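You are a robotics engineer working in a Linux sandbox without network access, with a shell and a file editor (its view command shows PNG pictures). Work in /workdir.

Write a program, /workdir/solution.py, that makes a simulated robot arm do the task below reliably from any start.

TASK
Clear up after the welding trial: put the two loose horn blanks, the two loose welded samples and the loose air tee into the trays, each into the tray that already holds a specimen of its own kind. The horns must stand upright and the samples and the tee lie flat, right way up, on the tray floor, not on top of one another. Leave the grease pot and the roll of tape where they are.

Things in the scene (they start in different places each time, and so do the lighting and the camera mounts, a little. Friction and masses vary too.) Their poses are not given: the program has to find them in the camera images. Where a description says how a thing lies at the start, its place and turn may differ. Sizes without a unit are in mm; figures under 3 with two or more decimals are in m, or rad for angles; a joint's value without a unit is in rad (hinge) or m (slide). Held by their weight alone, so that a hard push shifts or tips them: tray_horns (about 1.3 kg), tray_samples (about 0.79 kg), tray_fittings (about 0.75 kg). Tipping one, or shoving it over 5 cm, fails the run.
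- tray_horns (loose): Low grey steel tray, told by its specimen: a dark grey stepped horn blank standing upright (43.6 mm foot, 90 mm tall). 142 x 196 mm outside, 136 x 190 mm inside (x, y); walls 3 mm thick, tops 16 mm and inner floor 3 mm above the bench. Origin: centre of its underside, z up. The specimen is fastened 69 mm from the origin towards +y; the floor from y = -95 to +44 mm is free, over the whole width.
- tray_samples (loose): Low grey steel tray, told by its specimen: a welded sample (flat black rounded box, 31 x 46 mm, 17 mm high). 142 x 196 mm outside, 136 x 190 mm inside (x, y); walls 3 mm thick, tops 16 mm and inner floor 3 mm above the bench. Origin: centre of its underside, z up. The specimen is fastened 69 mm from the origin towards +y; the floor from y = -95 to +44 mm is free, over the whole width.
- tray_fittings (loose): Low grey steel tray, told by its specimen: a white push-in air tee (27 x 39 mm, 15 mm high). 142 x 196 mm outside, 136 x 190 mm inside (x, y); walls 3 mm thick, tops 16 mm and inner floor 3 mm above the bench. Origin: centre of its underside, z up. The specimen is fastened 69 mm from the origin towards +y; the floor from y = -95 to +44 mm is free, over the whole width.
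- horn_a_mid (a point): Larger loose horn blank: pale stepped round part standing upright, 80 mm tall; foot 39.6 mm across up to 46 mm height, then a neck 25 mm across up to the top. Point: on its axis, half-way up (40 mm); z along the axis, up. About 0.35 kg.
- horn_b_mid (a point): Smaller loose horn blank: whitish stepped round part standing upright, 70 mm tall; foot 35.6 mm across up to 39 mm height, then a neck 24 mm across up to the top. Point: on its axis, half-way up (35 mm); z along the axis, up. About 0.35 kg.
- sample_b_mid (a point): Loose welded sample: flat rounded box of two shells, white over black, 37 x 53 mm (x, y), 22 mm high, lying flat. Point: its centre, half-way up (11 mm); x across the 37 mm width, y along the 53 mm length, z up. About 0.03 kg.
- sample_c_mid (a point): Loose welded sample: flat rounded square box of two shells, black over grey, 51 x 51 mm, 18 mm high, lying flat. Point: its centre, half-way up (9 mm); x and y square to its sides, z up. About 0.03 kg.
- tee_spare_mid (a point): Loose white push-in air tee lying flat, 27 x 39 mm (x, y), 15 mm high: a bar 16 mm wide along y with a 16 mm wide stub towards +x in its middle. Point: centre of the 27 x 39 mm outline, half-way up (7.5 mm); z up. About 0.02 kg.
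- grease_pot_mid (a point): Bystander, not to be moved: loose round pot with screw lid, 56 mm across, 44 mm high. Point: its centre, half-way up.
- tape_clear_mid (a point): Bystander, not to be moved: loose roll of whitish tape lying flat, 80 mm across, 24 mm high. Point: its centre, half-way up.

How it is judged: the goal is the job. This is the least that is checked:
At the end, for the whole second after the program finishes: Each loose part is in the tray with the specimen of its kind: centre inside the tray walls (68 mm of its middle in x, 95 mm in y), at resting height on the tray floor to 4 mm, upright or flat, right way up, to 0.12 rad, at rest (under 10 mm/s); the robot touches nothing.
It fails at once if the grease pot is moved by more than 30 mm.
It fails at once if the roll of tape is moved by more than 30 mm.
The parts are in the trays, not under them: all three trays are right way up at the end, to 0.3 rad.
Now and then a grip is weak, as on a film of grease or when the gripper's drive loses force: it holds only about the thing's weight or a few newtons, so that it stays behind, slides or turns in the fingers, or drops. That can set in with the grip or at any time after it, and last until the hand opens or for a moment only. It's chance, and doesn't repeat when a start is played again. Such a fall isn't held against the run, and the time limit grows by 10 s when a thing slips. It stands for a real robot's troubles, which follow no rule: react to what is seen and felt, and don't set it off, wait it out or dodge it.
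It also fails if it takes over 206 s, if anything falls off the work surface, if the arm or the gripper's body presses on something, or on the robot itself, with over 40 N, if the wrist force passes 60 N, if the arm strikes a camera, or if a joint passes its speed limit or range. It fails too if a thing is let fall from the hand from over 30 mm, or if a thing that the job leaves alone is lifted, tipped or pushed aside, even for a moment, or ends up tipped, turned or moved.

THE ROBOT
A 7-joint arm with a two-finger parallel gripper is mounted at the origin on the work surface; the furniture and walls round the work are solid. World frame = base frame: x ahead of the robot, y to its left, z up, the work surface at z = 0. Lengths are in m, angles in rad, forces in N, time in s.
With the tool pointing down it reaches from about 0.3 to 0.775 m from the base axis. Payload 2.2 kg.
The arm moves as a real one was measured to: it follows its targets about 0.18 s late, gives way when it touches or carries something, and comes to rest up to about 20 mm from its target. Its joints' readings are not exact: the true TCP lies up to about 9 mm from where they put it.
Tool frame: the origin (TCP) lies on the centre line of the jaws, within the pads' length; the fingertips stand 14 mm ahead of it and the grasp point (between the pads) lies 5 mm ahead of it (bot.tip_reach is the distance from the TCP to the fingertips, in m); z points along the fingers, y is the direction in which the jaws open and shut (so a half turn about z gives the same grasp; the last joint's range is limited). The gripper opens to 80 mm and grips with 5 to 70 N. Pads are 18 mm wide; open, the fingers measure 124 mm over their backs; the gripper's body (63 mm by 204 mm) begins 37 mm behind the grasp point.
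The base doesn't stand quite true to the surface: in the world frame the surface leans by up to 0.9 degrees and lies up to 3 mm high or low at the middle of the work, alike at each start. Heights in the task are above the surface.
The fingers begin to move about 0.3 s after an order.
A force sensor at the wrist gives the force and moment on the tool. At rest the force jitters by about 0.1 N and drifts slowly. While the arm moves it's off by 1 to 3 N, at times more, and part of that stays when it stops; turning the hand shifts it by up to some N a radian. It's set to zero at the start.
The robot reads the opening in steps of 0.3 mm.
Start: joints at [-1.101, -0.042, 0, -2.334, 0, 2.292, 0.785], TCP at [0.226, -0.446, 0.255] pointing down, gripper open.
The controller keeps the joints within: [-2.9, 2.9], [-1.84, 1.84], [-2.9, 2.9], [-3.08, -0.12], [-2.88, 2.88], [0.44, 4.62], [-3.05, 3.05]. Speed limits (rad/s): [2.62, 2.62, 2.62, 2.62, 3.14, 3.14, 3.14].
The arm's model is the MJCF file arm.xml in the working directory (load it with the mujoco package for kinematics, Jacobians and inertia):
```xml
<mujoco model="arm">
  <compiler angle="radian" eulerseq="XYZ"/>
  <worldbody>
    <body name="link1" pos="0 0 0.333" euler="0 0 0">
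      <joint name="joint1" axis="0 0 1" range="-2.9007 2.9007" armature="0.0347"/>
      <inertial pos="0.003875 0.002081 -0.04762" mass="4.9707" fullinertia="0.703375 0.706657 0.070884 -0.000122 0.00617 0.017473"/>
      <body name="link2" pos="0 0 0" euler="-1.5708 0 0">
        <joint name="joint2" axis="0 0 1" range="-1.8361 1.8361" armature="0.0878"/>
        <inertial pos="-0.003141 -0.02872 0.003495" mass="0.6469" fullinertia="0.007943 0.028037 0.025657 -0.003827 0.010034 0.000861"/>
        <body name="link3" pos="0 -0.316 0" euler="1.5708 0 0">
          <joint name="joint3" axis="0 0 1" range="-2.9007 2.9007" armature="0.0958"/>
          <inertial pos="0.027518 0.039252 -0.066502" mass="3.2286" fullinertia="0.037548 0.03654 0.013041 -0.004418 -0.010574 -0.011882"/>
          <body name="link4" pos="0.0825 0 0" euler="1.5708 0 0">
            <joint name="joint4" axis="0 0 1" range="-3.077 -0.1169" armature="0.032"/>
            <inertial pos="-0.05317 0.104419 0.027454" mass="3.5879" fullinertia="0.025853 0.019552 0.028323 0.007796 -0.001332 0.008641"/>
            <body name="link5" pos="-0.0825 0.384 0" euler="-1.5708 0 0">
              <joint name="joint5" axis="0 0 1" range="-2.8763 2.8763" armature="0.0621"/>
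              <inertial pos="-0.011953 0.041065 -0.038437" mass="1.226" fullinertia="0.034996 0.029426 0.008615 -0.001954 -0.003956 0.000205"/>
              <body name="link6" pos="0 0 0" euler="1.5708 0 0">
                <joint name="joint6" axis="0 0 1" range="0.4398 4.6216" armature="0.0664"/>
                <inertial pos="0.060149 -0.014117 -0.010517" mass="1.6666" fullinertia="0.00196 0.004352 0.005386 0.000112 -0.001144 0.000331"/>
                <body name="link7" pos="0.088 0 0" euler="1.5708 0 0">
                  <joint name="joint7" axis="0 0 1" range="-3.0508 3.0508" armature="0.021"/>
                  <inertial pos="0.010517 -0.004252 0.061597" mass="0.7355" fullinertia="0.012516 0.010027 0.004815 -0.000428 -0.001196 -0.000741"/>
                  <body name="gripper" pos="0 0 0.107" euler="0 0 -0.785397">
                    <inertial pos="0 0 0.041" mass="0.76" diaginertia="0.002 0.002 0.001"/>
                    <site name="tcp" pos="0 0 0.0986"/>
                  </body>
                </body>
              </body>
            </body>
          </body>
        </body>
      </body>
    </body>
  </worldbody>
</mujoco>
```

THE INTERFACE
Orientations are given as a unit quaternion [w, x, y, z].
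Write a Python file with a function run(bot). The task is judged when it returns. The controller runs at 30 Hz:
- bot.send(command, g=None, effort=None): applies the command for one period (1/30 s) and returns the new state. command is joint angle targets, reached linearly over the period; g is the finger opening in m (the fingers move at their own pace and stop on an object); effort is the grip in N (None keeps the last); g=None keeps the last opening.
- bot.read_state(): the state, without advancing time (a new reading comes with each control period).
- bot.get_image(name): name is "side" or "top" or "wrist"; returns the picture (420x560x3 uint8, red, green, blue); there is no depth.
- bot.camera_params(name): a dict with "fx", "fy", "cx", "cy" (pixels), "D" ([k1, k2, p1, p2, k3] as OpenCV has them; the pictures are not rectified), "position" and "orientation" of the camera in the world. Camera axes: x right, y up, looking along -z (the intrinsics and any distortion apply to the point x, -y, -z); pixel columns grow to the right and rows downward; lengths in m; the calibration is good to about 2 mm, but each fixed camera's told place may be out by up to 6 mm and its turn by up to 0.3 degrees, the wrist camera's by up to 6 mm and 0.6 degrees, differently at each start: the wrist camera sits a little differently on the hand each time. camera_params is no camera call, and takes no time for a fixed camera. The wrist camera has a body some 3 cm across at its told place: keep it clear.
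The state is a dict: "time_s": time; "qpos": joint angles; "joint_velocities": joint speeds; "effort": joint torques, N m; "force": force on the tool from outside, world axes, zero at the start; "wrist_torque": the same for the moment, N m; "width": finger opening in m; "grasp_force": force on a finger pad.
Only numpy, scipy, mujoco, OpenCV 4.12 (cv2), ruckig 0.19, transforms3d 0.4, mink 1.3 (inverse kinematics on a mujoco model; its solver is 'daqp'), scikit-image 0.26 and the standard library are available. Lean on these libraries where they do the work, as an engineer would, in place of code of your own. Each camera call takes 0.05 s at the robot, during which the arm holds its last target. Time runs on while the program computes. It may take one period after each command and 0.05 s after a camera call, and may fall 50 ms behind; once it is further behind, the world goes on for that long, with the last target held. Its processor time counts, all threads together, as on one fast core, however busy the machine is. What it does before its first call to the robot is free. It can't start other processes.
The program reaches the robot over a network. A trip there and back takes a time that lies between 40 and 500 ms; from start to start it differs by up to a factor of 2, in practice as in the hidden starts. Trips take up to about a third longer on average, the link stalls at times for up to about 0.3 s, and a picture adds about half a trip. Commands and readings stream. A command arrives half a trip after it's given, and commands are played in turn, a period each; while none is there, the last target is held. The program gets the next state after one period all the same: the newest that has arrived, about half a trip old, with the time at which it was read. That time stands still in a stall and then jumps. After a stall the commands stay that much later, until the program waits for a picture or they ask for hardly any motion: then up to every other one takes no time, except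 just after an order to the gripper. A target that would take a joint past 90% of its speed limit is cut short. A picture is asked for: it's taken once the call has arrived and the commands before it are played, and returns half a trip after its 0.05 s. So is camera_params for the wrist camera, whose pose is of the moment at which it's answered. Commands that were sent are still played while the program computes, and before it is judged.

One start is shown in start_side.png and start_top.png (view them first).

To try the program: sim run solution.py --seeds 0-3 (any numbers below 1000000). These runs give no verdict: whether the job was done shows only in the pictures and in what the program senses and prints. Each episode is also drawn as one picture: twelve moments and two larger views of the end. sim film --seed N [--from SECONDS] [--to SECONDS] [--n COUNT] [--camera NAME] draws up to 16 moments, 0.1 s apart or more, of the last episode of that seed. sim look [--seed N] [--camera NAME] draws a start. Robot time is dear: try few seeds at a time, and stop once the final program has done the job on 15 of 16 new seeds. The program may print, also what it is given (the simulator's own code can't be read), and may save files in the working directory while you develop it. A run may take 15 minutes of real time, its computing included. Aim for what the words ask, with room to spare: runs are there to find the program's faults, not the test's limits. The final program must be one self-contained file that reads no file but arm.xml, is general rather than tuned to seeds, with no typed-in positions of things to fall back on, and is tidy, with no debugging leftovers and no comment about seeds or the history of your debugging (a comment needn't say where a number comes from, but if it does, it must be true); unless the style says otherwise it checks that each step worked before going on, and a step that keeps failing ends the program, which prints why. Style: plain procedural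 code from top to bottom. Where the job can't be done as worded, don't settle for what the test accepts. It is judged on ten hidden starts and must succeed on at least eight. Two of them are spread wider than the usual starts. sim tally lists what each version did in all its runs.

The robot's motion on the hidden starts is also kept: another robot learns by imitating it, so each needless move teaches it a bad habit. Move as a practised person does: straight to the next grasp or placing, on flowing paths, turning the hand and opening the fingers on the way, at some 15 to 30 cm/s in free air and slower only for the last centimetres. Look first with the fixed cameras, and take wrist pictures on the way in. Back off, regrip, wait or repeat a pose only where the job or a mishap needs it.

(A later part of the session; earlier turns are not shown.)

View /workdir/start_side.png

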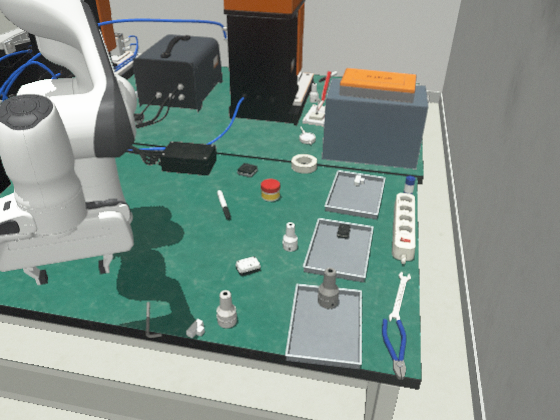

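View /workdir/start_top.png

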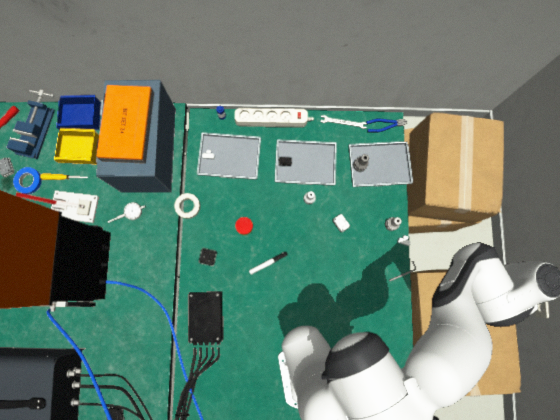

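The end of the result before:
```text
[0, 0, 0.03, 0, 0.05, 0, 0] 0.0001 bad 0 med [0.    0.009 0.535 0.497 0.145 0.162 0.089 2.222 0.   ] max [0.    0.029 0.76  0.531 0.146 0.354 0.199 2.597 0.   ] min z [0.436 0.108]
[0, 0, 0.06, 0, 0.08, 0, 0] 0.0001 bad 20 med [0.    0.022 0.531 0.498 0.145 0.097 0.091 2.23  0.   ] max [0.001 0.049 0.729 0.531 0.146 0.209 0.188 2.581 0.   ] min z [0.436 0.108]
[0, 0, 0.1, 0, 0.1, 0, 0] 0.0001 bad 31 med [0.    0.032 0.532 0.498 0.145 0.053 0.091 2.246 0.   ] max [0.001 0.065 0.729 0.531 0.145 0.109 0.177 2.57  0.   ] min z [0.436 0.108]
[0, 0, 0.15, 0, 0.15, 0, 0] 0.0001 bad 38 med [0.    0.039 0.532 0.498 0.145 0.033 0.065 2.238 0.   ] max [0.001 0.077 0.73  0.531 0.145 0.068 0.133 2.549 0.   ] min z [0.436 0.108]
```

```bash
cd /workdir; sed -i 's/cost=\[0, 0, 0.005, 0, 0.005, 0, 0\]/cost=[0, 0, 0.04, 0, 0.06, 0, 0]/' solution.py; OMP_NUM_THREADS=1 python dev/fake.py 0 | tail -2;  python dev/wrap.py dev/inject.py && sim run dev/logged.py --seeds 13,14,16,17 > dev/out.txt; grep -v  -e '  place \[' -e 'may not' -e 'not where' dev/out.txt | uniq | cut -c1-130
```

```text
All five parts are in their trays.
T 26.46666666666714 cpu 0.893646679 vmax 0.27803137345201157 qd [0.68 1.34 0.21 1.41 0.21 1.03 1.51]
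seed 13: ran (88.78 s, 1.02 s of it while the program computed)
  peaks (forces smoothed over 0.04 s; joint_speed as a share of its limit): {'wrist_N': 14.61, 'joint_speed': 0.58}
  printed:
      measured [0.4897 0.1721 0.0068 0.    ] [ 3.1 -3.2  6.8  0. ] 1.0
      grasped err [-0.4  0.5 -1.4] w 0.02304 50 [-0.3  0.1  0.3] 5.8083
      grip horn_a [ 0.49   0.172  0.072 -1.178  0.   ] room 39.9 0.049
      inject horn_a 0.091
      placed False [-56.9  -8.8  33.6] w 0.0043 [ 0.3 -0.   0.1] 7.75 [ 0.0064 -0.      0.0011]
      measured [ 6.2240e-01  1.9970e-01  5.9000e-03 -6.0501e+00] [ 4.3  4.6 -3.7  0. ] 0.81
      measured [0.3543 0.3568 0.0081 0.    ] [0.7 2.1 1.3 0. ] 1.0
      grasped err [ 0.   0.2 -1.5] w 0.0216 49 [0.8 0.6 0.1] 12.675
      grip horn_b [ 0.354  0.357  0.066 -0.785  0.   ] room 46.4 0.047
      inject horn_b 0.164
      placed False [-117.4   45.9   34.6] w 0.0058 [0.8 0.5 0.6] 14.7417 [ 0.0064 -0.0013  0.0035]
      measured [ 0.4893  0.3351  0.0145 -6.7544] [-11.   30.    7.1   0. ] 0.19
      stray False [0.562 0.283 0.009 5.999] 0.81 0.18
      measured [0.563  0.2798 0.0112 5.8444] [   1.2   -2.8    3.9 -154.3] 0.88
      grasped err [-0.4  1.1 -2. ] w 0.033696000000000004 70 [-0.3  0.2  0.7] 26.375
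      grip horn_b [ 0.543  0.289  0.033 -0.439  0.   ] room 11.8 0.06
      placed True [-0.1  0.1 -2.3] w 0.0337 [-2.1 -1.5  5.8] 30.4583 [ 0.0064 -0.0013  0.0035]
      measured [ 3.759e-01  2.258e-01  1.900e-03 -2.572e+00] [ 3.1 -8.  -5.4  8. ] 0.81
      grasped err [ 3.4  1.7 -0.9] w 0.029088 65 [ 0.6 -0.7 -0.7] 37.7167
    horn_b was not gripped; trying again
      measured [ 3.7730e-01  2.2470e-01  2.3000e-03 -2.5552e+00] [ 0.4 -2.3 -4.9 16.8] 0.84
      grasped err [ 3.1  1.7 -1.4] w 0.022464 78 [1.2 0.8 2.4] 42.6583
      grip horn_b [ 0.362  0.215  0.03   0.586 -0.785] room 13.8 0.049
      placed True [ 1.3  2.7 -9.1] w 0.0219 [ 2.2  1.2 11.9] 45.9917 [ 0.0062 -0.001   0.0036]
      measured [0.3628 0.219  0.0106 0.5821] [-0.5  1.4  3.4  0. ] 1.0
      grasped err [ 1.3 -0.1 -0.3] w 0.021312 50 [ 0.7 -1.1  0.7] 49.9667
      grip horn_b [0.362 0.218 0.065 0.582 0.   ] room 63.2 0.047
      placed True [ 0.3 -0.6  0.7] w 0.021 [-0.3 -0.7  0.1] 52.5333 [ 0.0062 -0.001   0.0036]
      measured [0.4277 0.0939 0.0078 1.3644] [  1.    2.8   1.1 -35.6] 1.0
      grasped err [ 0.9  0.7 -0.5] w 0.050976 25 [ 0.7 -0.3 -0.2] 56.8
      grip sample_c [0.428 0.094 0.026 1.364 0.   ] room 43.2 0.077
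      inject sample_c 0.121
      placed False [-60.   40.9  35.7] w 0.0055 [-0.4  0.1  5.3] 58.8667 [0.0071 0.0003 0.002 ]
      measured [5.8610e-01 7.0000e-04 2.3600e-02 1.4314e+00] [13.1 -1.  13.5 -9. ] 0.48
      stray True [ 0.616 -0.014  0.006  1.309] 0.84 0.1
      measured [ 0.6106 -0.0162  0.0028  1.2847] [ -5.1  -2.3  -7.3 -24.3] 1.0
      measured [ 0.4927 -0.1169  0.0068  1.7464] [-0.2 -1.9  0.  -3.6] 1.0
      grasped err [ 0.8  1.3 -0.8] w 0.036864 25 [ 0.3 -0.3  0.2] 69.6
      grip sample_b [ 0.493 -0.117  0.025  0.176  0.   ] room 34.9 0.063
      inject sample_b 0.102
      placed False [-172.2 -136.    11.4] w 0.0012 [-0.1 -1.1  0.4] 70.3583 [0.0071 0.0003 0.002 ]
      measured [ 0.4932 -0.1159  0.0064  1.7568] [-4.  -0.3 -0.4  9. ] 1.0
      grasped err [ 0.8  1.4 -0.7] w 0.036864 25 [ 0.3 -0.6 -0.1] 73.5083
      grip sample_b [ 0.493 -0.116  0.025  0.186  0.   ] room 35.7 0.063
      placed True [-0.1  1.4 -0.7] w 0.0369 [-1.4 -0.5  4.3] 75.6667 [0.0071 0.0003 0.002 ]
      measured [ 0.4822 -0.22    0.007   4.2965] [ -1.4  -2.4   0.4 -28.5] 1.0
      grasped err [ 0.  -0.5 -0.9] w 0.027072000000000002 25 [ 0.3 -0.2  0. ] 79.8917
      grip tee [ 0.482 -0.22   0.025 -0.416  0.   ] room 31.2 0.053
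      inject tee 0.215
      placed False [-152.9   31.1   30.9] w 0.004 [ 1.1 -0.5 -0.8] 81.25 [0.0072 0.0001 0.0016]
      measured [ 0.5048 -0.236   0.0079 -1.9015] [ 5.9 -9.5  1.1 42.8] 1.0
      grasped err [-0.1 -0.5 -1.2] w 0.027072000000000002 25 [ 0.2 -0.2  0.2] 84.3167
      grip tee [ 0.504 -0.236  0.025 -0.331  0.   ] room 34.5 0.053
      placed True [ 0.8 -0.8 -0.9] w 0.0271 [-1.1  0.1  5.7] 86.15 [0.0072 0.0001 0.0016]
    All five parts are in their trays.
    /workdir/data/run_024_2379374.pkl
seed 14: ran (62.93 s, 0.87 s of it while the program computed)
  peaks (forces smoothed over 0.04 s; joint_speed as a share of its limit): {'wrist_N': 11.72, 'joint_speed': 0.53}
  printed:
      measured [ 0.5151 -0.2653  0.0088  0.    ] [  5.7 -11.    8.8   0. ] 1.0
      grasped err [-0.   0.9 -1.3] w 0.02304 50 [ 0.2  0.1 -2.2] 4.9667
      grip horn_a [ 0.515 -0.265  0.074 -1.178  0.   ] room 35.1 0.049
      inject horn_a 0.079
      placed False [-16.5 -25.2  34.1] w 0.0043 [-0.2 -0.1  0.9] 7.3 [ 0.008   0.0001 -0.0021]
      measured [ 6.3720e-01 -5.8900e-02  6.3000e-03 -6.5659e+00] [-0.4  8.2 -4.9  0. ] 0.88
      measured [0.4025 0.1915 0.0056 0.    ] [ 4.9  3.9 -2.   0. ] 1.0
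      grasped err [-0.   0.2 -0.9] w 0.021024 50 [ 0.1  0.1 -1.4] 12.4167
      grip horn_b [ 0.402  0.191  0.064 -1.571  0.   ] room 30.5 0.047
      inject horn_b 0.251
      placed False [-145.5  149.9   37.2] w 0.0012 [ 0.3  0.4 -0.2] 14.0 [ 0.0069  0.0007 -0.0055]
      measured [ 0.453   0.1394  0.0067 -6.2654] [ 4.6 -6.1  0.6  0. ] 1.0
      grasped err [ 0.1  0.3 -1.5] w 0.021024 50 [ 0.2  0.8 -1.3] 17.275
      grip horn_b [ 0.453  0.14   0.064 -1.553  0.   ] room 50.1 0.047
      placed True [ 0.3  0.3 -2. ] w 0.0207 [-1.4  0.3  1.8] 19.7667 [ 0.0069  0.0007 -0.0055]
      measured [ 0.4806 -0.0086  0.0072  0.3732] [  2.   -1.9   0.4 -76.8] 1.0
      grasped err [ 0.7  0.5 -0.6] w 0.050976 25 [ 0.1 -0.1 -0.3] 24.7583
      grip sample_c [ 0.481 -0.008  0.025  0.373  0.   ] room 6.0 0.077
      inject sample_c 0.164
      placed False [-83.8 -77.1  54.6] w 0.004 [-0.4 -0.3 -1.4] 26.8667 [ 0.0068 -0.0003 -0.0058]
      measured [0.5592 0.1408 0.0136 1.4192] [ 21.2   8.3   7.5 323.4] 0.81
      grasped err [ 0.1  1.4 -1.4] w 0.053568000000000005 24 [0.1 0.  0.1] 31.65
      grip sample_c [0.559 0.141 0.032 1.419 0.   ] room 2.3 0.077
      placed True [1.1 2.  5.9] w 0.0536 [-2.5 -0.3  7.6] 33.625 [ 0.0068 -0.0003 -0.0058]
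      measured [0.6247 0.2104 0.0037 1.7594] [  1.9  -1.1  -4.9 141.3] 1.0
      measured [0.4847 0.2353 0.0066 2.0424] [  0.    1.4   1.1 -20.5] 1.0
      grasped err [ 0.5  0.8 -1.3] w 0.036864 25 [ 0.2 -0.1  0. ] 38.775
      grip sample_b [0.484 0.235 0.024 0.472 0.   ] room 27.3 0.063
      inject sample_b 0.087
      placed False [-47.5 -12.8  40.2] w 0.0046 [ 0.4 -1.4  6.5] 40.575 [ 0.007   0.     -0.0045]
      measured [0.5861 0.2748 0.0049 2.9771] [ 14.9  13.3  -3.9 190.3] 0.96
      measured [0.6264 0.2106 0.0044 1.7552] [ 2.  -1.9 -4.1 -4.2] 1.0
      measured [ 0.3539 -0.2824  0.0092  5.5588] [ -1.5   2.7   0.9 -41.2] 1.0
      grasped err [-0.5 -0.6 -0.2] w 0.027072000000000002 25 [0.2 0.  0.6] 47.9333
      grip tee [ 0.354 -0.283  0.027  0.846  0.   ] room 1000.0 0.053
      inject tee 0.221
      placed False [-165.4  -10.9   36.6] w 0.004 [0.8 0.5 0.4] 49.6417 [ 0.0071 -0.0013 -0.0053]
      measured [ 0.5058 -0.2989 -0.003  -0.4496] [ 24.7 -23.2 -11.6  -2. ] 0.32
      stray True [ 0.523 -0.287  0.008  5.823] 0.87 0.03
      measured [ 0.5228 -0.2863  0.0086  5.7851] [ -0.1   0.4   0.  -37.7] 1.0
      grasped err [ 0.2  0.5 -1.4] w 0.03888 23 [-0.   0.   0.2] 58.2
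      grip tee [ 0.518 -0.284  0.027 -0.498  0.   ] room 26.4 0.065
      placed True [ 1.4  0.7 -0.8] w 0.0386 [-0.9  0.8  4.1] 60.0833 [ 0.0071 -0.0013 -0.0053]
    All five parts are in their trays.
    /workdir/data/run_021_2138838.pkl
seed 16: ran (65.21 s, 0.57 s of it while the program computed)
  peaks (forces smoothed over 0.04 s; joint_speed as a share of its limit): {'wrist_N': 11.91, 'joint_speed': 0.47}
  printed:
      measured [ 0.4303 -0.1462  0.009   0.    ] [5.9 0.5 9.  0. ] 1.0
      grasped err [-0.   0.6 -0.5] w 0.021024 50 [-1.1 -0.6  0.9] 4.9083
      grip horn_b [ 0.43  -0.146  0.067 -1.178  0.   ] room 29.0 0.047
      inject horn_b 0.316
      placed False [-157. -236.   38.] w 0.0017 [-0.2 -1.   0.4] 6.9417 [ 0.0086 -0.0004 -0.0013]
      measured [ 0.5297  0.0067  0.0099 -6.1548] [13.8 22.1  1.3  0. ] 1.0
      grasped err [-0.1  0.7 -1.4] w 0.021024 50 [-0.7 -0.5  0.8] 10.3583
      grip horn_b [ 0.529  0.007  0.067 -1.05   0.   ] room 28.1 0.047
      placed True [-0.8  1.  -0.5] w 0.021 [-1.  -0.4 -0.4] 12.825 [ 0.0086 -0.0004 -0.0013]
      measured [0.4564 0.1829 0.0065 0.    ] [ 1.9  3.3 -2.4  0. ] 1.0
      grasped err [-0.   0.3 -1.2] w 0.02304 34 [ 0.9  0.3 -1.2] 17.075
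      grip horn_a [ 0.457  0.183  0.073 -0.785  0.   ] room 45.5 0.049
      inject horn_a 0.195
      placed False [-141.2  -36.1   34.8] w 0.0026 [1.1 0.1 0.8] 18.375 [ 0.0083  0.0038 -0.0032]
      measured [ 0.4829  0.1901  0.0069 -6.2849] [ 8.9  0.7 -0.7  0. ] 1.0
      grasped err [-0.1  0.4 -1.4] w 0.02304 33 [ 0.5  0.6 -1.5] 21.45
      grip horn_a [ 0.483  0.19   0.073 -0.787  0.   ] room 53.1 0.049
      placed True [ 0.1  0.9 -1.5] w 0.0225 [-3.9 -2.1 12.2] 23.55 [ 0.0083  0.0038 -0.0032]
      measured [0.4263 0.2715 0.0066 0.0745] [ -0.    0.4  -0.5 -13.5] 1.0
      grasped err [-0.   0.3 -1.6] w 0.037152 25 [-0.2  0.1  0.4] 27.7083
      grip sample_b [ 0.426  0.271  0.025 -1.496  0.   ] room 33.2 0.063
      inject sample_b 0.137
      placed False [-41.8  62.4  38.9] w 0.0043 [-0.2 -0.1 -0.1] 30.0833 [ 0.0083  0.0045 -0.0039]
      measured [0.6011 0.025  0.0092 0.1066] [ 14.2 -15.1  -2.3  30.3] 1.0
      measured [ 0.486  -0.1767  0.007   3.1588] [ -0.1   1.6  -1.9 -28.2] 1.0
      grasped err [ 0.2 -0.9 -0.8] w 0.038592 25 [0.2 0.1 0.4] 35.5417
      grip tee [ 0.492 -0.177  0.026  0.017  0.   ] room 28.7 0.065
      inject tee 0.213
      placed False [-113.6   70.1   33.1] w 0.0035 [ 0.5 -0.  -1.4] 36.975 [ 0.0078  0.0041 -0.0016]
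      measured [ 0.5454 -0.1975  0.0083 -2.8207] [ 2.570e+01 -3.000e+00  2.000e-01  3.003e+02] 0.95
      grasped err [ 5.3 -4.8  9. ] w 0.032832 2 [ 1.3 -2.3  5.2] 41.3
    tee was not gripped; trying again
      measured [ 0.5434 -0.1972  0.0066 -2.8654] [ -2.    0.3  -1.7 -44.7] 0.98
      grasped err [ 0.3  0.1 -1.3] w 0.038592 25 [ 0.4  0.6 -0. ] 46.7667
      grip tee [ 0.543 -0.198  0.027  0.276  0.   ] room 5.5 0.051
      placed True [ 0.6  0.2 -1.3] w 0.0386 [-0.5  0.2  3.7] 48.675 [ 0.0078  0.0041 -0.0016]
      measured [0.3302 0.3484 0.0071 0.1749] [  0.4   4.1   0.6 -50.1] 1.0
      grasped err [ 0.4  1.  -1. ] w 0.050976 25 [ 0.1 -0.1  1.3] 54.5333
      grip sample_c [0.33  0.348 0.025 0.175 0.   ] room 49.7 0.077
      inject sample_c 0.352
      placed False [-211.5  213.4   46. ] w 0.004 [ 0.7 -0.2 -0.1] 56.6 [ 0.0078  0.0035 -0.0013]
      measured [0.4673 0.2272 0.0069 0.1968] [ 23.4 -10.3  -0.4  56.2] 1.0
      grasped err [ 0.4  1.2 -1.1] w 0.050976 25 [0.3 0.3 0. ] 59.8833
      grip sample_c [0.467 0.227 0.026 0.197 0.   ] room 33.7 0.077
      placed True [ 0.3  1.2 -1.4] w 0.051 [-1.9 -0.4  9. ] 62.375 [ 0.0078  0.0035 -0.0013]
    All five parts are in their trays.
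    /workdir/data/run_022_2117397.pkl
seed 17: ran (77.06 s, 0.97 s of it while the program computed)
  peaks (forces smoothed over 0.04 s; joint_speed as a share of its limit): {'wrist_N': 5.89, 'joint_speed': 0.59}
  printed:
      measured [ 0.3589 -0.2554  0.0092  0.    ] [ 7.3 -9.5  9.2  0. ] 1.0
      grasped err [ 0.1  0.8 -0.1] w 0.022752 50 [ 0.1  0.1 -0.3] 4.575
      grip horn_a [ 0.359 -0.255  0.074 -1.178  0.   ] room 33.2 0.049
      inject horn_a 0.241
      placed False [-198.    29.3   37.6] w 0.0006 [-0.2 -0.4 -0.1] 6.4583 [ 0.0083 -0.0008 -0.0021]
      measured [ 0.488  -0.2775  0.0106 -6.1561] [15.  -5.6  1.7  0. ] 1.0
      grasped err [-0.   0.8 -1.2] w 0.022752 50 [-0.   0.1  0.2] 9.8083
      grip horn_a [ 0.488 -0.277  0.074 -1.051  0.   ] room 48.0 0.049
      placed True [ 0.4  0.7 -0.5] w 0.0228 [-3.   2.3 16.4] 11.9083 [ 0.0083 -0.0008 -0.0021]
      measured [0.3771 0.3308 0.0079 0.    ] [4.5 5.3 0.2 0. ] 1.0
      grasped err [ 0.1  0.3 -1.5] w 0.021024 50 [-0.2  0.2  0.2] 17.9583
      grip horn_b [ 0.377  0.331  0.066 -0.785  0.   ] room 31.2 0.047
      inject horn_b 0.625
      placed False [-198.8  545.9   63.1] w 0.0009 [0.5 0.6 0.2] 19.6833 [ 0.0086  0.0003 -0.0021]
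      measured [ 0.4435  0.2656  0.0175 -6.1769] [31.3 25.9  9.4  0. ] 0.27
      stray False [4.030e-01 1.400e-01 3.000e-03 4.383e+00] 0.83 0.13
      measured [4.0500e-01 1.4310e-01 3.5000e-03 4.2807e+00] [   1.8    2.9   -4.8 -102.6] 0.73
      grasped err [ 0.7  1.3 -0.5] w 0.034272000000000004 70 [ 0.2 -0.8  0.2] 31.0333
      grip horn_b [0.414 0.164 0.034 1.139 0.   ] room 5.6 0.046
      placed True [ 0.5  1.8 -0.2] w 0.034 [-0.8 -0.5  1.7] 32.9583 [ 0.0086  0.0003 -0.0021]
      measured [ 3.7240e-01  2.3340e-01  1.9000e-03 -2.6253e+00] [ -0.9  -2.2  -6.2 -39.5] 0.8
      grasped err [ 3.1  2.5 -1.1] w 0.029088 63 [ 0.   0.3 -0.2] 38.35
    horn_b was not gripped; trying again
      measured [ 3.7310e-01  2.3310e-01  2.6000e-03 -2.6216e+00] [-0.6 -1.4 -5.6  3.8] 0.8
      grasped err [ 3.1  2.5 -1.1] w 0.029376 63 [ 0.3 -0.1 -0.3] 44.4333
    horn_b was not gripped; trying again
      measured [ 3.7360e-01  2.3250e-01  2.4000e-03 -2.6306e+00] [-0.8 -1.5 -5.8 -9. ] 0.8
      grasped err [ 3.1  2.5 -1.1] w 0.029664 63 [ 0.2  0.1 -0.2] 50.55
    horn_b was not gripped; trying again
      measured [ 3.740e-01  2.321e-01  2.600e-03 -2.634e+00] [-0.8 -1.3 -5.7 -3.4] 0.8
      grasped err [ 3.1  2.4 -1.1] w 0.029664 63 [ 0.2 -0.1 -0.4] 56.7167
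    horn_b was not gripped; trying again
      measured [ 3.7420e-01  2.3140e-01  2.0000e-03 -2.6412e+00] [-1.1 -1.5 -6.2 -7.2] 0.82
      grasped err [ 3.1  2.4 -1.1] w 0.029664 63 [ 0.2  0.1 -0.4] 62.825
    horn_b was not gripped; trying again
      measured [ 3.7460e-01  2.3110e-01  2.6000e-03 -2.6502e+00] [-0.9 -1.2 -5.6 -9. ] 0.8
      grasped err [ 3.1  2.4 -1.1] w 0.029664 63 [ 0.2 -0.1 -0.2] 68.8917
    horn_b was not gripped; trying again
      measured [ 3.7480e-01  2.3060e-01  2.1000e-03 -2.6537e+00] [-1.1 -1.4 -6.2 -3.4] 0.8
      grasped err [ 3.1  2.5 -1.1] w 0.029664 63 [ 0.2  0.  -0.1] 74.975
    horn_b was not gripped; trying again
    Stopped: horn_b is still not in its tray after 10 tries
    /workdir/data/run_023_2347938.pkl
seed 13 drawn, picture: /workdir/pics/film_36_13.png
seed 14 drawn, picture: /workdir/pics/film_36_14.png
seed 16 drawn, picture: /workdir/pics/film_36_16.png
seed 17 drawn, picture: /workdir/pics/film_36_17.png
4 run
```

```bash
cd /workdir; cat > dev/t8.py <<'E'
import sys; sys.path[:0]=['.','dev']
from show import *; import solution as S, t1; t1.outline=S.outline
out=[]
for r in (23,24,20,17):
    L=load(r); c=0
    for i,n,g,p in L['meas']:
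        if n or c>=2+(r==23): continue
        c+=1; k=KINDS['horn_b' if r>22 else 'horn_a'].toppled
        v=make_view(*L['shots'][i][:4],WRIST_EDGES); p=measure(v,k,g,.02,.006)
        if p is None: continue
        u=np.clip(project(v,p[:3]+[0,0,.02]).astype(int)-110,0,[340,200]); out.append(t1.draw(v,[('',k.shape,p)],(*u,220,220),2))
out+=[out[0]*0]*(12-len(out))
cv2.imwrite('dev/m.png',np.vstack([np.hstack(out[i:i+4]) for i in (0,4,8)]))
E
python dev/t8.py
```

View /workdir/dev/m.png

```text
  measured [ 0.405  0.141 -0.003  4.266] [   2.2    1.3  -10.8 -117.8] 0.76
  measured [ 0.372  0.233  0.002 -2.625] [ -1.   -2.2  -6.4 -39.5] 0.8
  measured [ 0.373  0.233  0.003 -2.622] [-0.6 -1.4 -5.6  3.8] 0.8
  measured [0.563 0.28  0.011 5.844] [   1.3   -2.9    3.9 -154.3] 0.88
  measured [ 0.376  0.226  0.002 -2.572] [ 3.1 -8.1 -5.4  8. ] 0.81
  measured [ 0.618 -0.122  0.005  4.78 ] [  0.7  -6.   -1.7 -78.8] 0.88
  measured [ 0.41   0.094 -0.003 -1.56 ] [  3.4 -11.4  -8.4  11.2] 1.0
  measured [ 0.649  0.027 -0.002  1.359] [  0.9  -4.3 -12.7  30.3] 0.84
  measured [ 0.409  0.056  0.002 -2.332] [-7.3 -6.8 -5.8 22.5] 1.0
```

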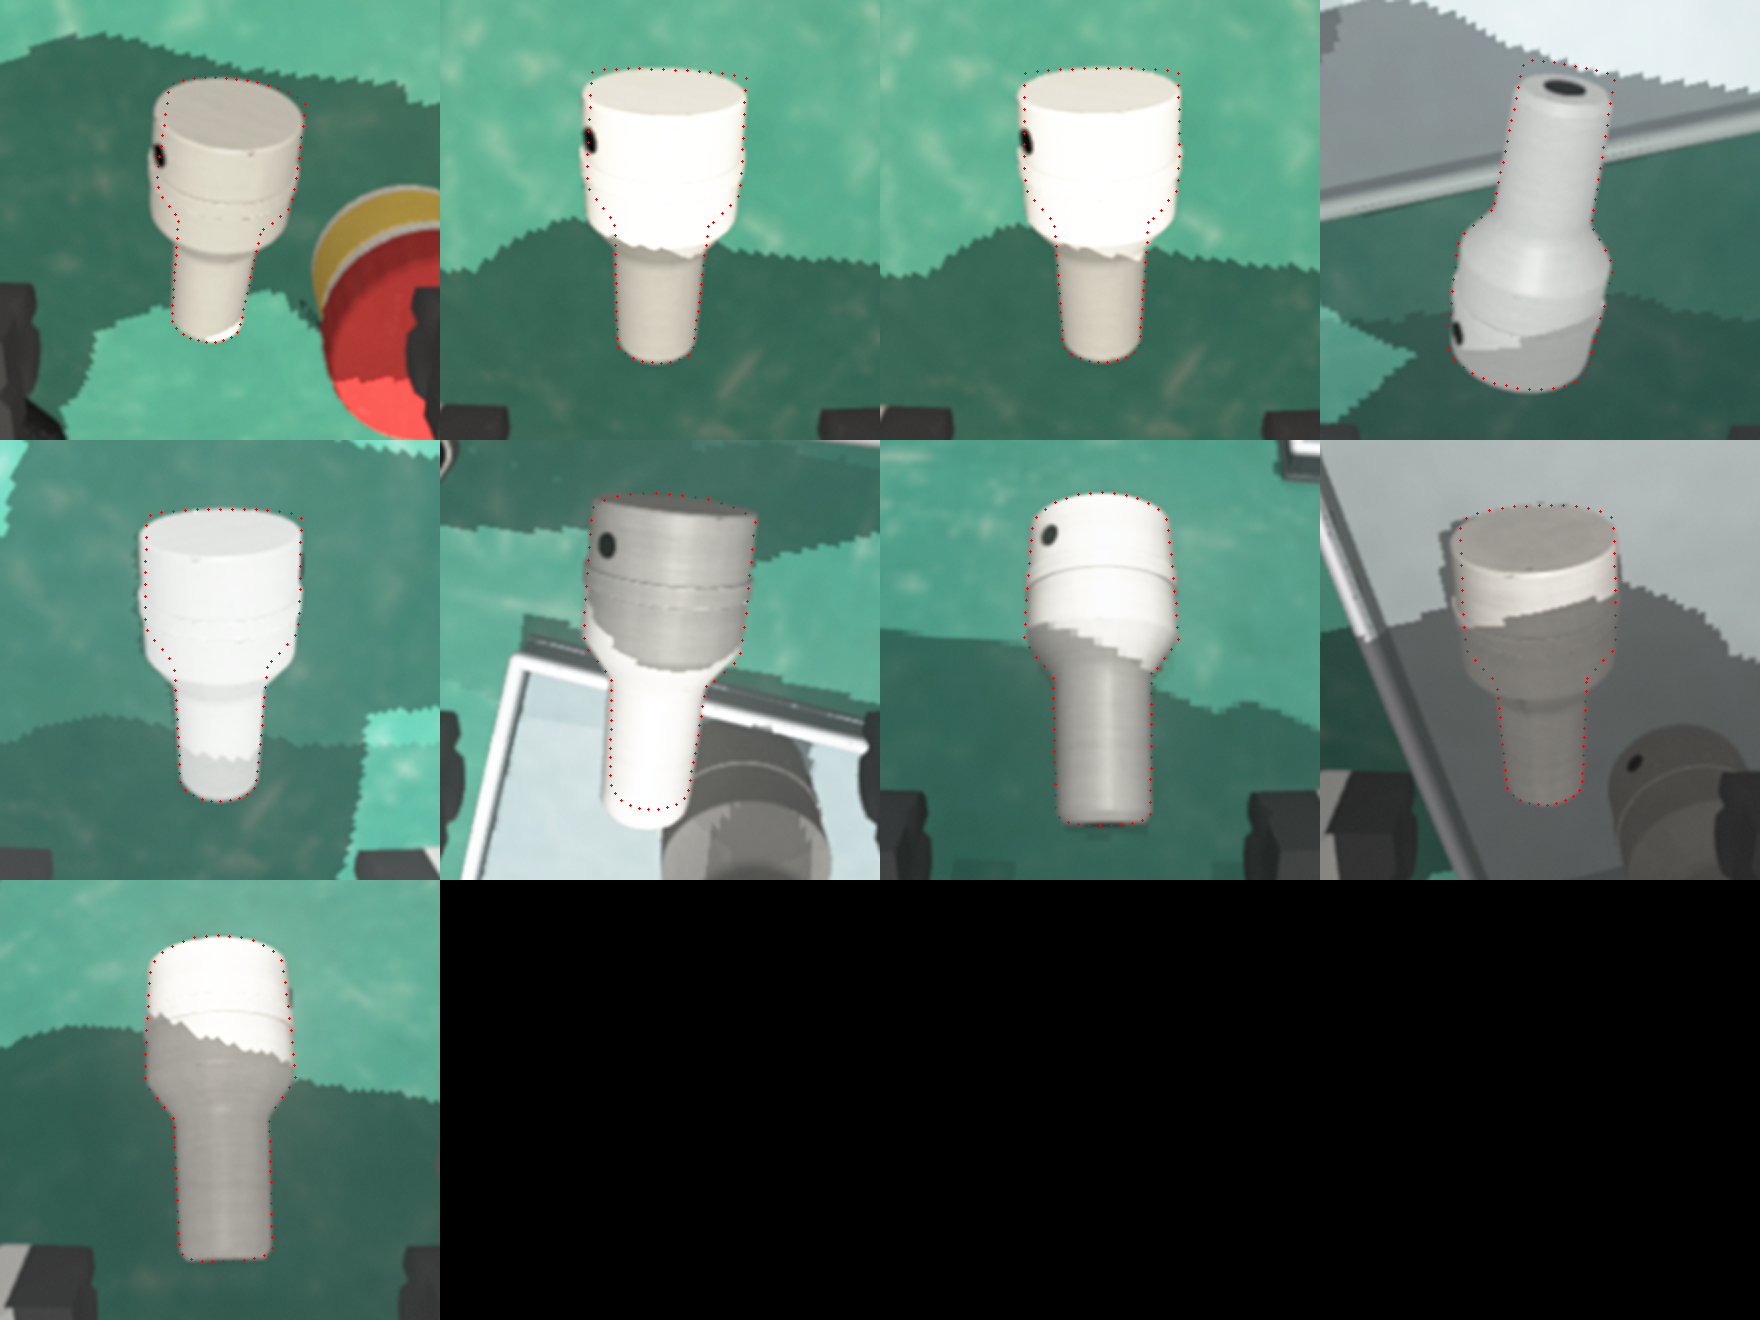

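```bash
cd /workdir; PYTHONPATH=dev python - <<'E'
from ed import *
between("    # Toppled, it lies","    kind.toppled =",'''    # Toppled, it rests on its shoulder and on the tip of its neck, which points towards +x. It is
    # taken by the foot and laid in the open, in the plane of the arm; there it is gripped at a
    # slant and turned upright.
    pitch = np.arctan2((foot - neck + 2) / 2, height - shoulder + 12.5)
    tipped = [Rotation.from_euler("y", np.pi / 2 + pitch).apply(solid - [0, 0, height / 2 * MM]) for solid in shape]
    slant, along = np.pi / 4 + pitch / 2, shoulder + 17
    slanted = grip(np.pi, neck + 1, foot, along - height / 2, 20, -slant, lift=70)
    slanted.setting = np.array([0, 0, along * MM, 0, slant])
    level = [grip(yaw, foot - 1.5, height + 30, x - height / 2, foot / 2 + 8)
             for yaw in (0, np.pi) for x in (shoulder - 20, 14)]
    lying = {"shape": [solid - [0, 0, np.vstack(tipped)[:, 2].min()] for solid in tipped],
             "posts": np.array([[-height / 2 + 16, 0, foot / 2, foot + 4], [-4, 0, foot / 2 - 2, foot],
                                [height / 2 - 11, 0, neck / 2, neck + 4]]) * MM,
             "grips": level, "slanted": slanted, "period": 2 * np.pi, "effort": 70}
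''')
save()
E
python dev/t8.py; OMP_NUM_THREADS=1 python dev/t6.py "[(None,0)]" v; sed -i 's/    if part.name not in INJ/    if part.name.startswith("horn") and part.name not in INJ/' dev/inject.py; python dev/wrap.py dev/inject.py && sim run dev/logged.py --seeds 17,15,18,19 > dev/out.txt; grep -v  -e '  place \[' -e 'may not' -e 'not where' dev/out.txt | uniq | cut -c1-130
```

```text
  measured [0.405 0.143 0.005 4.31 ] [  1.4   2.7  -3.2 -73.2] 1.0
  measured [ 0.371  0.233  0.005 -2.603] [ -2.7  -2.7  -2.8 -16.8] 0.96
  measured [ 0.371  0.232  0.005 -2.607] [-2.4 -2.1 -3.  18.7] 0.95
  measured [0.562 0.279 0.006 5.794] [   0.2   -3.6   -1.1 -204.6] 0.71
  measured [ 0.374  0.225  0.005 -2.539] [ 1.4 -8.5 -1.9 41.2] 1.0
  measured [ 0.618 -0.123  0.005  4.798] [  0.7  -7.   -1.7 -60.2] 0.73
  measured [ 0.41   0.093 -0.004 -1.555] [  3.7 -11.7  -9.   17. ] 1.0
  measured [0.649 0.026 0.005 1.376] [ 1.3 -4.6 -5.8 47.3] 0.97
  measured [ 0.409  0.056  0.002 -2.327] [-7.4 -7.  -6.6 27.8] 1.0
None 0 bad 4 med [0.    0.013 0.537 0.471 0.126 0.136 0.112 2.226 0.   ] max [0.    0.038 0.73  0.511 0.127 0.307 0.238 2.593 0.   ] min z [0.401 0.083]
[0.    0.03  0.595 0.464 0.127 0.276 0.189 2.593 0.   ] [ 0.423  0.274  0.02   3.888 -0.883]
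[0.    0.038 0.657 0.489 0.127 0.225 0.175 2.279 0.   ] [ 0.465 -0.065  0.02   2.848 -0.883]
[0.    0.031 0.663 0.49  0.126 0.173 0.138 2.297 0.   ] [ 0.397  0.247  0.02   3.576 -0.883]
[0.    0.033 0.618 0.474 0.127 0.265 0.186 2.252 0.   ] [ 0.423  0.25   0.02   3.506 -0.883]
seed 17: ran (50.53 s, 0.61 s of it while the program computed)
  peaks (forces smoothed over 0.04 s; joint_speed as a share of its limit): {'wrist_N': 8.92, 'joint_speed': 0.47}
  printed:
      measured [ 0.3589 -0.2554  0.0092  0.    ] [ 7.3 -9.5  9.2  0. ] 1.0
      grasped err [ 0.1  0.8 -0.1] w 0.022752 50 [ 0.1  0.1 -0.2] 4.5833
      grip horn_a [ 0.359 -0.255  0.074 -1.178  0.   ] room 33.2 0.049
      inject horn_a 0.238
      placed False [-194.5   28.8   37.6] w 0.0006 [-0.3 -0.2  0.3] 6.4667 [ 0.0083 -0.0008 -0.0021]
      measured [ 0.4884 -0.278   0.0117 -6.1522] [12.  -5.7  2.8  0. ] 1.0
      grasped err [-0.6 -0.4 -1.2] w 0.02304 50 [-0.1  0.4  1.7] 9.8333
      grip horn_a [ 0.488 -0.277  0.074 -1.047  0.   ] room 47.8 0.049
      placed True [0.4 0.7 0.5] w 0.0225 [-4.4  3.7 21.8] 11.9 [ 0.0083 -0.0008 -0.0021]
      measured [0.3771 0.3308 0.0079 0.    ] [4.5 5.3 0.2 0. ] 1.0
      grasped err [ 0.1  0.3 -1.4] w 0.021024 50 [-0.1  0.3  0.1] 17.9667
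      grip horn_b [ 0.377  0.331  0.066 -0.785  0.   ] room 31.2 0.047
      inject horn_b 0.246
      placed False [-67.6 187.6  63. ] w 0.0012 [-0.  -0.   0.5] 21.5333 [ 0.0089  0.0019 -0.0025]
      measured [ 0.5488 -0.1278  0.0108 -5.7563] [ 5.4 -9.2  1.5  0. ] 1.0
      grasped err [ 0.3  0.7 -1.2] w 0.020736 49 [0.2 0.7 0.5] 24.725
      grip horn_b [ 0.548 -0.128  0.067 -0.259  0.   ] room 22.5 0.047
      placed True [ 1.2  0.3 -0.7] w 0.0204 [-0.8  0.5  0.8] 27.1833 [ 0.0089  0.0019 -0.0025]
      measured [ 0.4109 -0.1723  0.0078  0.1957] [  1.6  -0.1  -1.5 -41.3] 1.0
      grasped err [ 0.7  0.4 -0.1] w 0.050976 25 [-0.4 -0.3  0.3] 31.725
      grip sample_c [ 0.411 -0.172  0.027  0.196  0.   ] room 63.6 0.077
      placed True [0.7 1.6 0.2] w 0.051 [-1.1 -0.9  4.9] 34.8917 [ 0.0088  0.0034 -0.0022]
      measured [0.5135 0.208  0.0071 0.8607] [  1.1   1.6  -1.3 -39.3] 1.0
      grasped err [ 0.5  1.  -1.2] w 0.052992000000000004 25 [-0.3 -0.3  0. ] 38.7167
      grip sample_b [0.514 0.208 0.027 0.861 0.   ] room 23.8 0.079
      placed True [ 0.5  1.4 -0.8] w 0.053 [-1.3 -0.1  4.5] 40.8833 [ 0.0086  0.0034 -0.0027]
      measured [0.4787 0.0392 0.0074 0.8767] [ -0.    1.5  -1.1 -48.3] 1.0
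      grasped err [ 0.1  0.4 -1.1] w 0.027072000000000002 25 [ 0.4 -0.4  0.4] 45.4833
      grip tee [0.478 0.039 0.027 2.447 0.   ] room 6.8 0.053
      placed True [ 0.5  1.  -1.2] w 0.0271 [-0.5 -0.1  4.2] 47.425 [ 0.0085  0.0041 -0.0025]
    All five parts are in their trays.
    /workdir/data/run_025_2347938.pkl
seed 15: ran (60.61 s, 1.33 s of it while the program computed)
  peaks (forces smoothed over 0.04 s; joint_speed as a share of its limit): {'wrist_N': 8.67, 'joint_speed': 0.5}
  printed:
      measured [ 0.3869 -0.3185  0.0085  0.    ] [ 3.4 -9.6  8.5  0. ] 0.99
      grasped err [ 0.4  0.3 -0.7] w 0.021312 50 [ 0.2 -0.1 -0.5] 4.4167
      grip horn_b [ 0.387 -0.318  0.066 -1.178  0.   ] room 74.4 0.047
      inject horn_b 0.133
      placed False [-93.   -9.2  35.5] w 0.004 [ 1.  -0.1 -0.4] 6.4833 [ 0.0074 -0.0006 -0.0024]
      measured [ 5.8490e-01 -3.1200e-01  5.5000e-03 -6.0878e+00] [ 12.2 -12.7  -5.6   0. ] 0.51
      stray False [ 0.659 -0.287  0.016  0.066] 0.69 0.17
      measured [ 6.594e-01 -2.857e-01 -6.000e-04 -1.100e-02] [  0.8   1.3 -11.6 -76.9] 0.82
      grasped err [ 0.2  0.8 -2.2] w 0.033984 58 [-0.2 -0.4 -0.4] 16.175
      grip horn_b [ 0.647 -0.285  0.037 -0.011  0.   ] room -0.4 0.06
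      placed True [ 0.8  1.1 -2.8] w 0.0337 [-1.7 -0.   1.3] 19.55 [ 0.0074 -0.0006 -0.0024]
      measured [0.5019 0.0415 0.0053 0.0811] [ 2.8  0.5 -2.1  2. ] 1.0
      grasped err [ 0.1 -0.  -2.2] w 0.021024 64 [-0.4 -0.  -0. ] 25.7167
      grip horn_b [ 0.522  0.043  0.027  3.223 -0.88 ] room 4.5 0.048
      placed True [2.6 0.2 4.5] w 0.0204 [-2.1 -0.8  4.2] 29.2167 [ 0.0069 -0.0008 -0.0036]
      measured [ 5.4770e-01  4.2900e-02  3.0000e-03 -3.0576e+00] [22.7 -0.5 -3.7  0. ] 0.96
      grasped err [-0.7  0.8 -1.7] w 0.021312 50 [ 0.  -0.   0.6] 33.5167
      grip horn_b [0.546 0.043 0.065 3.226 0.   ] room 28.1 0.047
      placed True [-0.6  1.1 -1.2] w 0.0213 [-1.5  2.   6.4] 36.5833 [ 0.0069 -0.0008 -0.0036]
      measured [0.4041 0.2822 0.0021 0.    ] [ 6.1  5.3 -3.8  0. ] 1.0
      grasped err [-0.1  0.3 -1.3] w 0.023616 50 [-0.3 -1.5  0.7] 42.4833
      grip horn_a [0.404 0.282 0.068 3.142 0.   ] room 38.8 0.049
      inject horn_a 0.124
      placed False [-28.3  79.7  34.8] w 0.004 [-0.  -1.1  0.5] 46.1167 [ 0.0057  0.0011 -0.0085]
      measured [ 0.5945 -0.1728  0.021  -0.7604] [15.8 30.9 10.5  0. ] 0.36
      stray False [ 0.67  -0.247  0.009  5.98 ] 0.63 0.13
      measured [ 0.6655 -0.2964  0.0083  3.0437] [ 1.3  0.6 -2.6  0. ] 0.96
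      grasped err [-0.1  1.5 -2.6] w 0.0216 50 [-0.5 -0.3  0.1] 56.1333
      placed True [ 0.   1.5 -2.4] w 0.0213 [-1.4  0.2  2.5] 58.6167 [ 0.0057  0.0011 -0.0085]
    Stopped: the hand cannot get at horn_a
    /workdir/data/run_026_2176426.pkl
seed 18: ran (73.63 s, 0.92 s of it while the program computed)
  peaks (forces smoothed over 0.04 s; joint_speed as a share of its limit): {'wrist_N': 7.7, 'joint_speed': 0.57}
  printed:
      measured [ 0.4313 -0.2593  0.0105  0.    ] [  7.  -10.5  10.5   0. ] 1.0
      grasped err [-0.2  0.4 -0.8] w 0.020736 50 [0.2 0.  0.1] 4.6417
      grip horn_b [ 0.431 -0.259  0.068 -1.178  0.   ] room 46.7 0.047
      inject horn_b 0.249
      placed False [-217.    28.    31.1] w 0.0009 [-0.1 -0.1  0.3] 5.9333 [ 0.0096 -0.0005 -0.0025]
      measured [ 0.456  -0.2729  0.0138 -6.2686] [ 12.6 -10.9   3.6   0. ] 1.0
      grasped err [-0.1  0.7 -1. ] w 0.021024 50 [ 0.3  0.3 -0.3] 8.9
      grip horn_b [ 0.456 -0.272  0.068 -1.164  0.   ] room 59.7 0.047
      placed True [ 0.9  0.5 -0.3] w 0.0207 [-0.7 -0.6  2.4] 11.1 [ 0.0096 -0.0005 -0.0025]
      measured [0.5151 0.0306 0.0081 0.    ] [ 2.   2.  -1.5  0. ] 1.0
      grasped err [-0.   0.7 -1.2] w 0.022752 50 [-0.  -0.6 -0.1] 15.6333
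      grip horn_a [ 0.515  0.03   0.073 -0.785  0.   ] room 34.9 0.049
      inject horn_a 0.314
      placed False [-73.7 269.7  34.7] w 0.0012 [ 0.2 -0.3 -0.2] 17.0583 [ 0.0087  0.0005 -0.0061]
      measured [ 0.5186  0.0174  0.0114 -6.2982] [-9.2 31.2  2.6  0. ] 0.17
      stray False [ 0.513 -0.124  0.006  4.652] 0.9 0.11
      measured [ 5.1080e-01 -1.2520e-01  1.6000e-03  4.6128e+00] [ -1.9  -1.2  -7.9 -39.5] 1.0
      grasped err [-0.1  1.4 -1.3] w 0.037728 51 [0.4 0.2 0.5] 26.0
      grip horn_a [ 0.512 -0.114  0.037 -1.67   0.   ] room 13.7 0.064
      placed False [  89.6 -113.4    3.9] w 0.0026 [-0.4 -0.8  0.1] 26.6083 [ 0.0087  0.0005 -0.0061]
      measured [ 0.5167 -0.1252  0.0025 -1.6495] [ 2.5  2.1 -6.9 24. ] 1.0
      grasped err [-0.   1.3 -1.4] w 0.037728 70 [-0.4  0.1  0.4] 29.7167
      grip horn_a [ 0.519 -0.101  0.037 -1.65   0.   ] room 13.3 0.064
      placed True [ 0.6  1.1 -0.8] w 0.0374 [-2.8 -0.1  5.3] 32.45 [ 0.0087  0.0005 -0.0061]
      measured [ 0.4448  0.0025  0.0032 -0.0062] [ 4.2  1.4 -5.4 -8. ] 0.93
      grasped err [ 0.3 -0.3 -1.9] w 0.022176 70 [ 0.1 -0.2 -0.1] 38.825
      grip horn_a [ 4.660e-01  2.000e-03  2.900e-02  3.135e+00 -8.830e-01] room 14.0 0.05
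      placed True [ 1.3  0.9 -1.8] w 0.0219 [-0.1 -0.5  0.1] 42.1833 [ 0.0089  0.0001 -0.0055]
      measured [4.8720e-01 2.7000e-03 4.3000e-03 3.1404e+00] [19.8 -0.3 -4.5  0. ] 1.0
      grasped err [-0.5  0.6 -1.1] w 0.022752 50 [0.5 0.  0.3] 46.4583
      grip horn_a [4.85e-01 3.00e-03 7.40e-02 3.14e+00 0.00e+00] room 48.3 0.049
      placed True [-1.   1.1 -1.2] w 0.0228 [-3.7  0.2 10.7] 49.15 [ 0.0089  0.0001 -0.0055]
      measured [ 0.4212 -0.0939  0.0073  2.3815] [ -1.7   0.4  -2.1 -30.5] 1.0
      grasped err [ 0.1  0.6 -0.6] w 0.052992000000000004 25 [ 0.5 -0.5  0.3] 53.4167
      grip sample_b [ 0.421 -0.093  0.027  2.382  0.   ] room 75.0 0.079
      placed True [-0.   1.4  1.3] w 0.053 [-1.6 -2.   6.7] 55.8583 [ 0.0085  0.0018 -0.0054]
      measured [0.4082 0.303  0.0084 0.024 ] [ -0.6   6.2   0.7 -51. ] 1.0
      grasped err [ 0.7  1.2 -0.9] w 0.050976 25 [ 0.6 -0.6 -0.1] 59.8917
      grip sample_c [0.408 0.303 0.026 1.595 0.   ] room 5.9 0.077
      placed True [ 1.1  1.3 -1.6] w 0.051 [-0.6 -0.8  4.6] 61.9583 [ 0.009   0.0028 -0.0026]
      measured [ 0.329  -0.2862  0.0083  0.6969] [ -2.2  -0.2  -1.1 -41.1] 0.98
      grasped err [ 0.1  0.8 -0.8] w 0.027072000000000002 25 [ 0.5 -0.3 -0. ] 67.525
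      grip tee [ 0.329 -0.286  0.027  2.268  0.   ] room 1000.0 0.053
      placed True [-0.8  1.5 -1.7] w 0.0271 [-5.1  1.5 20.5] 70.65 [ 0.0089  0.0038 -0.0024]
    All five parts are in their trays.
    /workdir/data/run_027_2087672.pkl
seed 19: ran (97.34 s, 1.48 s of it while the program computed)
  peaks (forces smoothed over 0.04 s; joint_speed as a share of its limit): {'wrist_N': 13.15, 'joint_speed': 0.54}
  printed:
      measured [ 0.4989 -0.2693  0.0082  0.    ] [  3.  -10.6   8.2   0. ] 1.0
      grasped err [-0.2  0.6 -1.2] w 0.02304 36 [0.4 0.2 0. ] 4.9833
      grip horn_a [ 0.499 -0.269  0.073 -1.178  0.   ] room 35.1 0.049
      inject horn_a 0.182
      placed False [ -82.8 -109.7   37.5] w 0.0032 [0.8 0.5 0.3] 6.7667 [ 0.0075 -0.     -0.002 ]
      measured [ 0.5526 -0.1965  0.0324 -6.1355] [-21.9 -28.9  21.5   0. ] 0.41
      stray False [ 0.609 -0.115  0.006  0.131] 0.79 0.15
      measured [ 0.6087 -0.1139  0.0041 -0.0198] [  -0.7    0.6   -3.6 -151. ] 0.91
      grasped err [ 0.5  0.6 -1.4] w 0.03888 70 [-4.4  0.8  6.3] 17.15
      grip horn_a [ 0.596 -0.113  0.036 -0.02   0.   ] room -2.4 0.064
      placed True [-0.3 -0.  -1.4] w 0.0377 [-0.7 -0.1 -0.3] 20.7917 [ 0.0075 -0.     -0.002 ]
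      measured [ 0.4424  0.0332  0.0078 -3.1394] [  4.2  -1.9   0.4 -80.6] 0.91
      grasped err [ 3.6  0.9 -1.2] w 0.023616 67 [-0.1  0.5 -1.4] 27.1167
      grip horn_a [ 0.419  0.033  0.027  0.002 -0.883] room 26.6 0.05
      placed True [ 2.3 -1.5 -9.8] w 0.0233 [-1.9 -0.3  6.4] 30.7917 [ 0.0075 -0.     -0.0019]
      measured [ 0.4174  0.0321  0.009  -0.004 ] [-4.2  0.4  1.5  0. ] 1.0
      grasped err [0.5 0.7 0.1] w 0.022752 50 [ 0.1  0.3 -0.4] 35.1083
      grip horn_a [ 0.417  0.032  0.072 -0.004  0.   ] room 33.2 0.049
      placed True [-0.3  3.3  0.8] w 0.0225 [-2.2  2.5  0.7] 37.5667 [ 0.0075 -0.     -0.0019]
      measured [0.4389 0.1832 0.0106 0.    ] [4.  4.6 3.2 0. ] 1.0
      grasped err [ 0.4  1.1 -0.7] w 0.021024 50 [-0.1  0.3 -0.5] 42.2083
      grip horn_b [0.439 0.183 0.067 0.785 0.   ] room 45.5 0.047
      inject horn_b 0.152
      placed False [-60.5  91.6  37.4] w 0.0052 [ 1.2 -0.2  1.1] 44.225 [ 0.0087 -0.0005  0.0032]
      measured [ 5.043e-01  3.080e-02 -5.000e-04 -5.450e-02] [-34.8 -10.4  -9.3   0. ] 0.4
      stray False [0.473 0.015 0.005 3.484] 0.93 0.17
      measured [0.4729 0.0143 0.005  3.4667] [ -0.2  -0.6  -3.8 -16.8] 1.0
      grasped err [ 0.7  1.4 -0.8] w 0.033984 70 [-0.  -0.3  0.2] 53.9583
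      grip horn_b [0.495 0.022 0.035 0.325 0.   ] room 13.5 0.06
      placed True [ 1.5  2.1 -1.7] w 0.0337 [-2.2 -1.   6.4] 56.125 [ 0.0087 -0.0005  0.0032]
      measured [ 0.4106  0.1538  0.0056 -2.7695] [-2.7 -3.3 -3.6 15. ] 1.0
      grasped err [ 4.2  1.  -1. ] w 0.025056000000000002 56 [ 0.2 -0.1 -0.2] 61.65
      grip horn_b [ 0.392  0.147  0.029  0.372 -0.88 ] room 50.4 0.048
      placed True [  2.3   1.3 -14.8] w 0.0251 [ 0.  -0.1 -2.2] 65.5167 [0.0085 0.0001 0.0024]
      measured [0.3897 0.1478 0.0107 0.3686] [-4.4 -0.2  1.9  0. ] 1.0
      grasped err [ 1.2 -0.5 -0. ] w 0.020736 50 [-0.1 -0.1  0.4] 69.8167
      grip horn_b [0.389 0.148 0.067 0.369 0.   ] room 100.8 0.047
      placed True [0.9 0.4 0.8] w 0.0207 [-0.8  0.9  4.2] 72.7583 [0.0085 0.0001 0.0024]
      measured [ 0.4661 -0.0573  0.0083  0.0607] [  1.4  -2.3  -0.2 -39.3] 1.0
      grasped err [ 0.7  0.5 -0.4] w 0.050976 25 [-0.2  0.1 -0.1] 76.8417
      grip sample_c [ 0.466 -0.057  0.027  0.061  0.   ] room 21.7 0.077
      placed True [ 0.1  0.6 -0.8] w 0.051 [-3.1  0.4  7.5] 79.2667 [0.0086 0.0012 0.0024]
      measured [0.5222 0.2165 0.0073 3.1482] [ -1.   -1.5  -1.8 -50.9] 1.0
      grasped err [-0.3  2.2 -1.6] w 0.038592 25 [ 0.1  0.1 -0.2] 83.5
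      grip tee [0.528 0.217 0.027 0.007 0.   ] room 32.0 0.065
      placed True [0.3 0.4 4.5] w 0.0386 [-1.8  1.1  8.4] 86.3333 [0.0085 0.0006 0.0008]
      measured [ 0.6324 -0.2589  0.0119 -3.1343] [-0.7 -4.9  0.6 20.7] 0.92
      measured [ 0.4958 -0.1583  0.0067  1.6446] [-0.6 -0.6 -1.6 -5.4] 1.0
      grasped err [ 0.8  1.4 -0.9] w 0.036864 25 [-0.4  0.1  1.4] 91.2
      grip sample_b [ 0.496 -0.158  0.026  0.074  0.   ] room 34.1 0.063
      placed True [ 0.   1.1 -1.7] w 0.0369 [-0.8 -1.   5.8] 94.3417 [0.0083 0.0011 0.0019]
    All five parts are in their trays.
    /workdir/data/run_028_2192954.pkl
seed 15 drawn, picture: /workdir/pics/film_40_15.png
seed 17 drawn, picture: /workdir/pics/film_40_17.png
seed 18 drawn, picture: /workdir/pics/film_40_18.png
seed 19 drawn, picture: /workdir/pics/film_40_19.png
4 run
```

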